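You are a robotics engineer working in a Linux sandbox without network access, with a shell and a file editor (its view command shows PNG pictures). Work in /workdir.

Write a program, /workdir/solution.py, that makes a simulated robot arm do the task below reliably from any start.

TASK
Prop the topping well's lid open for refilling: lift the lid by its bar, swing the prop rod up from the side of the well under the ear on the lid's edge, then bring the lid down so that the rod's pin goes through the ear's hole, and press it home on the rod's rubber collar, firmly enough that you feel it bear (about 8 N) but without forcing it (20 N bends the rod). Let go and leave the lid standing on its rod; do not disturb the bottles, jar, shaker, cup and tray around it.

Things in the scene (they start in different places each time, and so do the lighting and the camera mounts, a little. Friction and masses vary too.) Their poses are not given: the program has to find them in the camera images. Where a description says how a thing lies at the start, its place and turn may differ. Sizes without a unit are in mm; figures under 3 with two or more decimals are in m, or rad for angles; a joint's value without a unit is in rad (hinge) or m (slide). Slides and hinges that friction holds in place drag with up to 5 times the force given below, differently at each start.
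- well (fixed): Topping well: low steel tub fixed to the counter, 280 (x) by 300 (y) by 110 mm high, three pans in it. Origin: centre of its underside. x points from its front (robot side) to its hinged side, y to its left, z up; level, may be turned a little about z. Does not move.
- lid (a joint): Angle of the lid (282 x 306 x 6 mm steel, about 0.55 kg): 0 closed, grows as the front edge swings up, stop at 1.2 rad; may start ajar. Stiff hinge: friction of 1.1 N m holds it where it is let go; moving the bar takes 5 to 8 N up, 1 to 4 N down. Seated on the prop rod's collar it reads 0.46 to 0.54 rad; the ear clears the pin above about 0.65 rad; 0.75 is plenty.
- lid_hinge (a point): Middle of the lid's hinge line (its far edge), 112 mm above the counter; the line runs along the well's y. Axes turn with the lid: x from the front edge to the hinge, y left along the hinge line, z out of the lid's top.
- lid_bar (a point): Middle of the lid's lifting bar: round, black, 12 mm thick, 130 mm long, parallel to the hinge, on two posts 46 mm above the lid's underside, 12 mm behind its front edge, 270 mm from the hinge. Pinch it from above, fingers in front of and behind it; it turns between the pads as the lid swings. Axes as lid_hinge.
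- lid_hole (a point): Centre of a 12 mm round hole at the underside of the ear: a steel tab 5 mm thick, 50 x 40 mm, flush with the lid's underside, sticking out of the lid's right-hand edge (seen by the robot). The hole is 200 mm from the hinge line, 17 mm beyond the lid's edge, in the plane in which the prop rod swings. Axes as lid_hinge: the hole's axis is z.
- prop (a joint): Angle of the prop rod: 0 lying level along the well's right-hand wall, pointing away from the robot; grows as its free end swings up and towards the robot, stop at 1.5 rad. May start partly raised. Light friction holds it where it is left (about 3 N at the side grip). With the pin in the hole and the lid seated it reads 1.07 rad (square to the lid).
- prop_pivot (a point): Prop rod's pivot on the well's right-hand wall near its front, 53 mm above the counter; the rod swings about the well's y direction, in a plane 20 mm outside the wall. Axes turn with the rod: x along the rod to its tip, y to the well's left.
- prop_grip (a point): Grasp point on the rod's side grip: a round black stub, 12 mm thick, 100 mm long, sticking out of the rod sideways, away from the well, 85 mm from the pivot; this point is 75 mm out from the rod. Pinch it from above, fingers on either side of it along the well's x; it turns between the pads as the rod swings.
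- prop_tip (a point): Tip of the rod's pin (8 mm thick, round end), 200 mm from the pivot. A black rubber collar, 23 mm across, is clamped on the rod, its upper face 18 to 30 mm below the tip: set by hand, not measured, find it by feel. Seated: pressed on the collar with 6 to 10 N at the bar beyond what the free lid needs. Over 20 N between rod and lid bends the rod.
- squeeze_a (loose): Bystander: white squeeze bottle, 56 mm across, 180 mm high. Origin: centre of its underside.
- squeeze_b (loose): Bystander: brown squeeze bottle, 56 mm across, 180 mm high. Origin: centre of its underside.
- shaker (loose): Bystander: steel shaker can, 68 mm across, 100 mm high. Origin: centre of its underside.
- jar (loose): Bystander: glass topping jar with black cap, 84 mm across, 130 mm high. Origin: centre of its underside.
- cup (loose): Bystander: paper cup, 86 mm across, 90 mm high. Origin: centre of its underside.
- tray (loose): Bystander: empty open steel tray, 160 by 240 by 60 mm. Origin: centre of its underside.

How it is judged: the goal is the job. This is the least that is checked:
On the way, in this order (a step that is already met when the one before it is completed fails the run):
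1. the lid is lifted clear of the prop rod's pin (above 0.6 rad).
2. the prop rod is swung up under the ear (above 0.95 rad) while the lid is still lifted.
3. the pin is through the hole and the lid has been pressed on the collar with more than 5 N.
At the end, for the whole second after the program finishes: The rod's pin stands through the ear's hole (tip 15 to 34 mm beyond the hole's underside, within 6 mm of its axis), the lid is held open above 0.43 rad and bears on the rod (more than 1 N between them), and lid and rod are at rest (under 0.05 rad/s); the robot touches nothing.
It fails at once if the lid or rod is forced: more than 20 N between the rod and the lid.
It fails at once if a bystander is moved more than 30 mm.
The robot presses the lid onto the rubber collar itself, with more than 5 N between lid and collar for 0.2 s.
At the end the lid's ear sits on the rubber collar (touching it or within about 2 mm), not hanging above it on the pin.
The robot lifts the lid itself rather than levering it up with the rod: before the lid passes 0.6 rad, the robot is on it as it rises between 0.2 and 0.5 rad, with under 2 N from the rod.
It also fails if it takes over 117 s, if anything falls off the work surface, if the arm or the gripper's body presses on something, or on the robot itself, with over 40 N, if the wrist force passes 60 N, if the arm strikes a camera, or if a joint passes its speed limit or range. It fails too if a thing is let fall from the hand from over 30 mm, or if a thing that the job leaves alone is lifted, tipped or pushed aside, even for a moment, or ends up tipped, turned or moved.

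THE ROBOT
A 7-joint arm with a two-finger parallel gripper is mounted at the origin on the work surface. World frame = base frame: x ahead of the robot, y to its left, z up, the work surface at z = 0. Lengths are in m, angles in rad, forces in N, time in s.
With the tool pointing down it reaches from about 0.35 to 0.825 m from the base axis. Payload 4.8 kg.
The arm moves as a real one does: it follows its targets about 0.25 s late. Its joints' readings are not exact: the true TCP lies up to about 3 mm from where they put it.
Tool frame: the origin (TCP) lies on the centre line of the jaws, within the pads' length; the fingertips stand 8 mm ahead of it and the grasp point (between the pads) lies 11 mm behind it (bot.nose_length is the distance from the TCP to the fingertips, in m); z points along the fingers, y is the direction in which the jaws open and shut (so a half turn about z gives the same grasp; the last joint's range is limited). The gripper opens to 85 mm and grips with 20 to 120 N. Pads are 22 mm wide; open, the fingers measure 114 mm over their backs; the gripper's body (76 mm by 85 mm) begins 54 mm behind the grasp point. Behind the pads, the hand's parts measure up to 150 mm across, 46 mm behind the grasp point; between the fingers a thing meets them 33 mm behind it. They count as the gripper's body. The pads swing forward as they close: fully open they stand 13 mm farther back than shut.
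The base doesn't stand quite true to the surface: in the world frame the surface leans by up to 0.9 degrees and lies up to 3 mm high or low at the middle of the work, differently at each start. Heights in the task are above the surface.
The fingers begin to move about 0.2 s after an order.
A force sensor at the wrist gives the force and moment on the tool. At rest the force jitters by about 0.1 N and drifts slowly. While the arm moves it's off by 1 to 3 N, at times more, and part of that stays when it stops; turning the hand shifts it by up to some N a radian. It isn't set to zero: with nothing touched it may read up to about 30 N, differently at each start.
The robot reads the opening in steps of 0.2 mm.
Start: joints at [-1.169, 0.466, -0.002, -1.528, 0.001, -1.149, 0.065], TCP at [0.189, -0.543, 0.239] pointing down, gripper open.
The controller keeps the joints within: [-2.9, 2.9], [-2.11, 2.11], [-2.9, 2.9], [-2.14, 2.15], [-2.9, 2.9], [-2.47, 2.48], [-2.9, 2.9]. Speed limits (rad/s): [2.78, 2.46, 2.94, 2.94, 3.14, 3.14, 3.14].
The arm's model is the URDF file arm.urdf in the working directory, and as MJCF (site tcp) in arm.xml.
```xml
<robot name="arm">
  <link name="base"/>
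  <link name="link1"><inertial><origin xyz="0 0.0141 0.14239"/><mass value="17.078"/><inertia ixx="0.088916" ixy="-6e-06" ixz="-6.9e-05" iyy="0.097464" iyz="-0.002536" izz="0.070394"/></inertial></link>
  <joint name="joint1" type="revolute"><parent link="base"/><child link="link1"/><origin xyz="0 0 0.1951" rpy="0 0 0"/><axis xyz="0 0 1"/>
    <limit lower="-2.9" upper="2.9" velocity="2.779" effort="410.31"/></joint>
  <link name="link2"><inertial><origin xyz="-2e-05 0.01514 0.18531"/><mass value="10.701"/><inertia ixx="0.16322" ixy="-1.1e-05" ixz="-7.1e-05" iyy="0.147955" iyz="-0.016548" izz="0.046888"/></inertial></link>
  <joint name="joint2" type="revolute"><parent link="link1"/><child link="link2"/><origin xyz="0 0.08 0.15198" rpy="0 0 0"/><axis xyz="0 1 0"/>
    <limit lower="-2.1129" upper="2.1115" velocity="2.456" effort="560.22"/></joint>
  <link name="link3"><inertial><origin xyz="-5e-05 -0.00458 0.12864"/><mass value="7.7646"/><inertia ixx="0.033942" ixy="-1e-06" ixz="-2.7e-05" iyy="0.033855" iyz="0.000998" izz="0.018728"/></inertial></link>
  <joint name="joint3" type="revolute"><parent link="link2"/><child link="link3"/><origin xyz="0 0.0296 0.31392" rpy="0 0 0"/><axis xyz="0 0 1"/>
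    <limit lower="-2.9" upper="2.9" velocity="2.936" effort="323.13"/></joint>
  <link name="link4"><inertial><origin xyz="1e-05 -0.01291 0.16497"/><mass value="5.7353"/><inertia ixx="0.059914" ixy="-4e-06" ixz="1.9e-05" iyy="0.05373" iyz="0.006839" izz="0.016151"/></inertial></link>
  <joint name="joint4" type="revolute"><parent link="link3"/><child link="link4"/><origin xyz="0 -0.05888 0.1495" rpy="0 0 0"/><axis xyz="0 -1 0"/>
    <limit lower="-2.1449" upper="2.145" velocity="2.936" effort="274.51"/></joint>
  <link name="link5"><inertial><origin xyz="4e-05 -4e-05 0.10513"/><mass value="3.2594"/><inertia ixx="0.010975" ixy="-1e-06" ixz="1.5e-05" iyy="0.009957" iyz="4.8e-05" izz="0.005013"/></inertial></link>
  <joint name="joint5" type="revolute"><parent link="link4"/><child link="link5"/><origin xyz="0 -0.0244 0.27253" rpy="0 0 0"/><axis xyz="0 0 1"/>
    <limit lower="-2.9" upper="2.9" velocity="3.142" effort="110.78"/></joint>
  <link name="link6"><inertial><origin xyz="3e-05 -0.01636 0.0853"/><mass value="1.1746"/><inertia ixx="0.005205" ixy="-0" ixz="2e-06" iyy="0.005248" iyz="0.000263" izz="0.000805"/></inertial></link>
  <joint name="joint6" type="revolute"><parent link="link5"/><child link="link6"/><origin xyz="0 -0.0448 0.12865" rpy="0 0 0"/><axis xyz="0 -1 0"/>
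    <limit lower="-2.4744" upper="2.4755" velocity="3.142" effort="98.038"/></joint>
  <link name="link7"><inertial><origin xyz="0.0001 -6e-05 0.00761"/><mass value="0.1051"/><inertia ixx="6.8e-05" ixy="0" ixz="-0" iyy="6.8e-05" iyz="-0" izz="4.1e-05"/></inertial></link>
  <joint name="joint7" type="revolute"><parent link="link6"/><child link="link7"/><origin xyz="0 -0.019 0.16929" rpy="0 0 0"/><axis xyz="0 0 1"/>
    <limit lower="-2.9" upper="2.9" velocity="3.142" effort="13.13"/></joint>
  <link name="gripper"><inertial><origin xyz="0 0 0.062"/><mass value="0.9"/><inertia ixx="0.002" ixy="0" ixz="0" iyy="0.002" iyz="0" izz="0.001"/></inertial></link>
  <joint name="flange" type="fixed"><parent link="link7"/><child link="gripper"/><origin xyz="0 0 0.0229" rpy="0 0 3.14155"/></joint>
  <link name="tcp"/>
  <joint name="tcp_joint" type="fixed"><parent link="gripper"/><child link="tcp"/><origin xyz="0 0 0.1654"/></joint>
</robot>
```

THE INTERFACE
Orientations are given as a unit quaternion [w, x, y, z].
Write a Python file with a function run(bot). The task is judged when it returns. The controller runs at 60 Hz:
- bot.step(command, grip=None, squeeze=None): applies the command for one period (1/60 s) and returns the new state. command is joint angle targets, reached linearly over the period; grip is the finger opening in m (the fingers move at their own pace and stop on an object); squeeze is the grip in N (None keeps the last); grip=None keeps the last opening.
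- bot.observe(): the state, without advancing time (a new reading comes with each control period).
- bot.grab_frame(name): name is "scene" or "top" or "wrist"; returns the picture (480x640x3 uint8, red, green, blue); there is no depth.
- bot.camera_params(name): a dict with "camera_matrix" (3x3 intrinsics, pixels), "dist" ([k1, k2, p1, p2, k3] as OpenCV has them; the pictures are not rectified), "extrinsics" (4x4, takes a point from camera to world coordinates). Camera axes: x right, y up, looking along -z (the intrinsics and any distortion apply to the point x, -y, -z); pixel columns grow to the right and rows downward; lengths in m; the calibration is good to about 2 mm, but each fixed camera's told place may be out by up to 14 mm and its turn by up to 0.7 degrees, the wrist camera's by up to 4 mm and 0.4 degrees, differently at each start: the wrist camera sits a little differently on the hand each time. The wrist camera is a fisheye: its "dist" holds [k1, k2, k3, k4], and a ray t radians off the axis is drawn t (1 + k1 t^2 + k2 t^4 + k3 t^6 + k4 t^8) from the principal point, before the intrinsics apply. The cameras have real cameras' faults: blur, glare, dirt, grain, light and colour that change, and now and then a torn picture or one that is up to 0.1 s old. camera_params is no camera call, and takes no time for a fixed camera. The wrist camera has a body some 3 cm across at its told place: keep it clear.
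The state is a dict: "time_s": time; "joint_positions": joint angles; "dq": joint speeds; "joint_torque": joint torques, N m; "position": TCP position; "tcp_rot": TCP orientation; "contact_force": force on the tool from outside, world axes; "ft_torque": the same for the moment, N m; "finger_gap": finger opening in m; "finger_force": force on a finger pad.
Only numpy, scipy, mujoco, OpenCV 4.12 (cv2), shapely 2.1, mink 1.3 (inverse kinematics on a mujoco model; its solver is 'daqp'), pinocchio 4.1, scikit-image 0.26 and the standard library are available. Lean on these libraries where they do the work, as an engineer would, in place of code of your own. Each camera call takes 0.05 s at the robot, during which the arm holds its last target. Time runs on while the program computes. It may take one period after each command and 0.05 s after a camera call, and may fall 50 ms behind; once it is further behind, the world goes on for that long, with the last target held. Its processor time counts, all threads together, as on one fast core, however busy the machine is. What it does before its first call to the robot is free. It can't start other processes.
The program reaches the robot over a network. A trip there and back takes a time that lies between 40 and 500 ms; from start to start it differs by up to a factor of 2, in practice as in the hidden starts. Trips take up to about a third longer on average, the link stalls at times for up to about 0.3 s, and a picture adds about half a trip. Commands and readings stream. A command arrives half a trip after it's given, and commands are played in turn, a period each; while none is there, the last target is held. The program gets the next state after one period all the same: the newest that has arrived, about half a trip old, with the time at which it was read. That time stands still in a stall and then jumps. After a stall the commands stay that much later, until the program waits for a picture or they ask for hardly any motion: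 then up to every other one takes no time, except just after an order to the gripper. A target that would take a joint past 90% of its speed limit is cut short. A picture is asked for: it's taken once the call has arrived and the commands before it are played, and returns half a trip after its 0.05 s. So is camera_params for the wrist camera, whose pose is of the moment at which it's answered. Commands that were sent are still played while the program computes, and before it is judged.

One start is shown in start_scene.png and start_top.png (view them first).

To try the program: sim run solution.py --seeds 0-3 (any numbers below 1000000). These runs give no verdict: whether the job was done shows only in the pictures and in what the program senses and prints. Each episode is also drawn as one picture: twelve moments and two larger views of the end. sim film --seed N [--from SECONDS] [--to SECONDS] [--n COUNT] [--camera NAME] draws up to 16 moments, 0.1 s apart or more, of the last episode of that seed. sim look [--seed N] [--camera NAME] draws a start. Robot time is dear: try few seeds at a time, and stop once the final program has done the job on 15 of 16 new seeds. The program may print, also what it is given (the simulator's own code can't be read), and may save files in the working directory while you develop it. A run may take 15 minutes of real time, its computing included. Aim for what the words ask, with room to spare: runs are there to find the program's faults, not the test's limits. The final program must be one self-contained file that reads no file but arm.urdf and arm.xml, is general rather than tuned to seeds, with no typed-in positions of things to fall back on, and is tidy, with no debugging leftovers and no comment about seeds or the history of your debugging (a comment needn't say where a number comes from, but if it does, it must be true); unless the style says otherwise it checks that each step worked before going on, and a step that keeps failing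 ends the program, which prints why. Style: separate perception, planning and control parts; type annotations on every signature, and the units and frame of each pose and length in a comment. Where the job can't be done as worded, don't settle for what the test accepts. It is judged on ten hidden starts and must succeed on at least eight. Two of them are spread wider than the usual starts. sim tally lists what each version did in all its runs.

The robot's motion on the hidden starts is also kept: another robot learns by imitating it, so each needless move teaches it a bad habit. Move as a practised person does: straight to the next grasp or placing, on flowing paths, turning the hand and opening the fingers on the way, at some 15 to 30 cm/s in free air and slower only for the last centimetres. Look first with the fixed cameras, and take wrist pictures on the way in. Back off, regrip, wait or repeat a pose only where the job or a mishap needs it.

View /workdir/start_scene.png

View /workdir/start_top.png

```bash
cd /workdir; ls -la; cat arm.xml; sim --help; nproc; python -V
```

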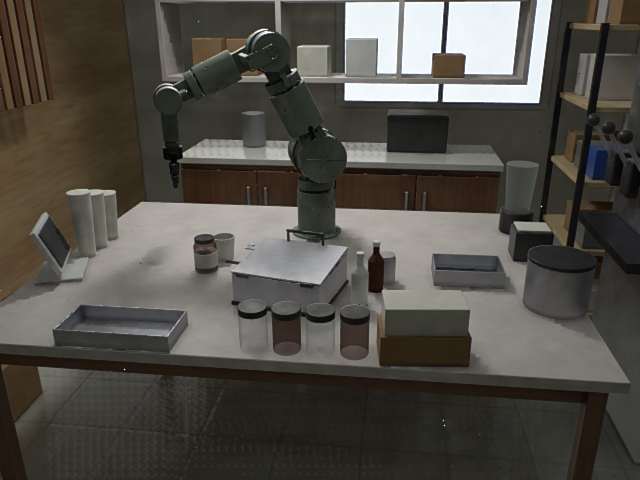

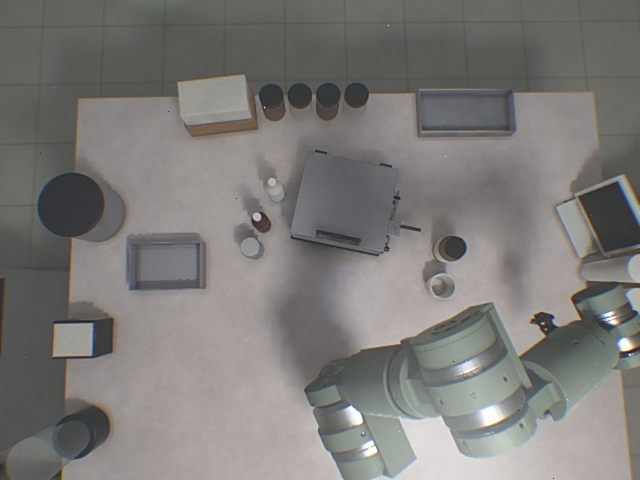

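```text
total 692
drwxr-xr-x  3 agent agent   4096 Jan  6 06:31 .
drwxr-xr-x 23 root  root    4096 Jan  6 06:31 ..
-rw-r--r--  1 agent agent   3493 Jan  1  1970 arm.urdf
-rw-r--r--  1 agent agent   2423 Jan  1  1970 arm.xml
drwxr-xr-x  2 agent agent   4096 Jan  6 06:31 pics
-rw-r--r--  1 agent agent 321649 Jan  1  1970 start_scene.png
-rw-r--r--  1 agent agent 363328 Jan  1  1970 start_top.png
<mujoco model="arm">
  <compiler angle="radian" eulerseq="XYZ"/>
  <worldbody>
    <body name="link1" pos="0 0 0.1951" euler="0 0 0">
      <joint name="joint1" axis="0 0 1" range="-2.9 2.9" armature="19.9"/>
      <inertial pos="0 0.0141 0.14239" mass="17.078" fullinertia="0.088916 0.097464 0.070394 -6e-06 -6.9e-05 -0.002536"/>
      <body name="link2" pos="0 0.08 0.15198" euler="0 0 0">
        <joint name="joint2" axis="0 1 0" range="-2.1129 2.1115" armature="61"/>
        <inertial pos="-2e-05 0.01514 0.18531" mass="10.701" fullinertia="0.16322 0.147955 0.046888 -1.1e-05 -7.1e-05 -0.016548"/>
        <body name="link3" pos="0 0.0296 0.31392" euler="0 0 0">
          <joint name="joint3" axis="0 0 1" range="-2.9 2.9" armature="11.5"/>
          <inertial pos="-5e-05 -0.00458 0.12864" mass="7.7646" fullinertia="0.033942 0.033855 0.018728 -1e-06 -2.7e-05 0.000998"/>
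          <body name="link4" pos="0 -0.05888 0.1495" euler="0 0 0">
            <joint name="joint4" axis="0 -1 0" range="-2.1449 2.145" armature="11.1"/>
            <inertial pos="1e-05 -0.01291 0.16497" mass="5.7353" fullinertia="0.059914 0.05373 0.016151 -4e-06 1.9e-05 0.006839"/>
            <body name="link5" pos="0 -0.0244 0.27253" euler="0 0 0">
              <joint name="joint5" axis="0 0 1" range="-2.9 2.9" armature="1.57"/>
              <inertial pos="4e-05 -4e-05 0.10513" mass="3.2594" fullinertia="0.010975 0.009957 0.005013 -1e-06 1.5e-05 4.8e-05"/>
              <body name="link6" pos="0 -0.0448 0.12865" euler="0 0 0">
                <joint name="joint6" axis="0 -1 0" range="-2.4744 2.4755" armature="0.68"/>
                <inertial pos="3e-05 -0.01636 0.0853" mass="1.1746" fullinertia="0.005205 0.005248 0.000805 -0 2e-06 0.000263"/>
                <body name="link7" pos="0 -0.019 0.16929" euler="0 0 0">
                  <joint name="joint7" axis="0 0 1" range="-2.9 2.9" armature="0.0923"/>
                  <inertial pos="0.0001 -6e-05 0.00761" mass="0.1051" fullinertia="6.8e-05 6.8e-05 4.1e-05 0 -0 -0"/>
                  <body name="gripper" pos="0 0 0.0229" euler="0 0 3.14155">
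                    <inertial pos="0 0 0.062" mass="0.9" diaginertia="0.002 0.002 0.001"/>
                    <site name="tcp" pos="0 0 0.1654"/>
                  </body>
                </body>
              </body>
            </body>
          </body>
        </body>
      </body>
    </body>
  </worldbody>
</mujoco>usage: sim [-h] {run,look,film,tally} ...

positional arguments:
  {run,look,film,tally}

options:
  -h, --help            show this help message and exit
4
Python 3.13.15
```

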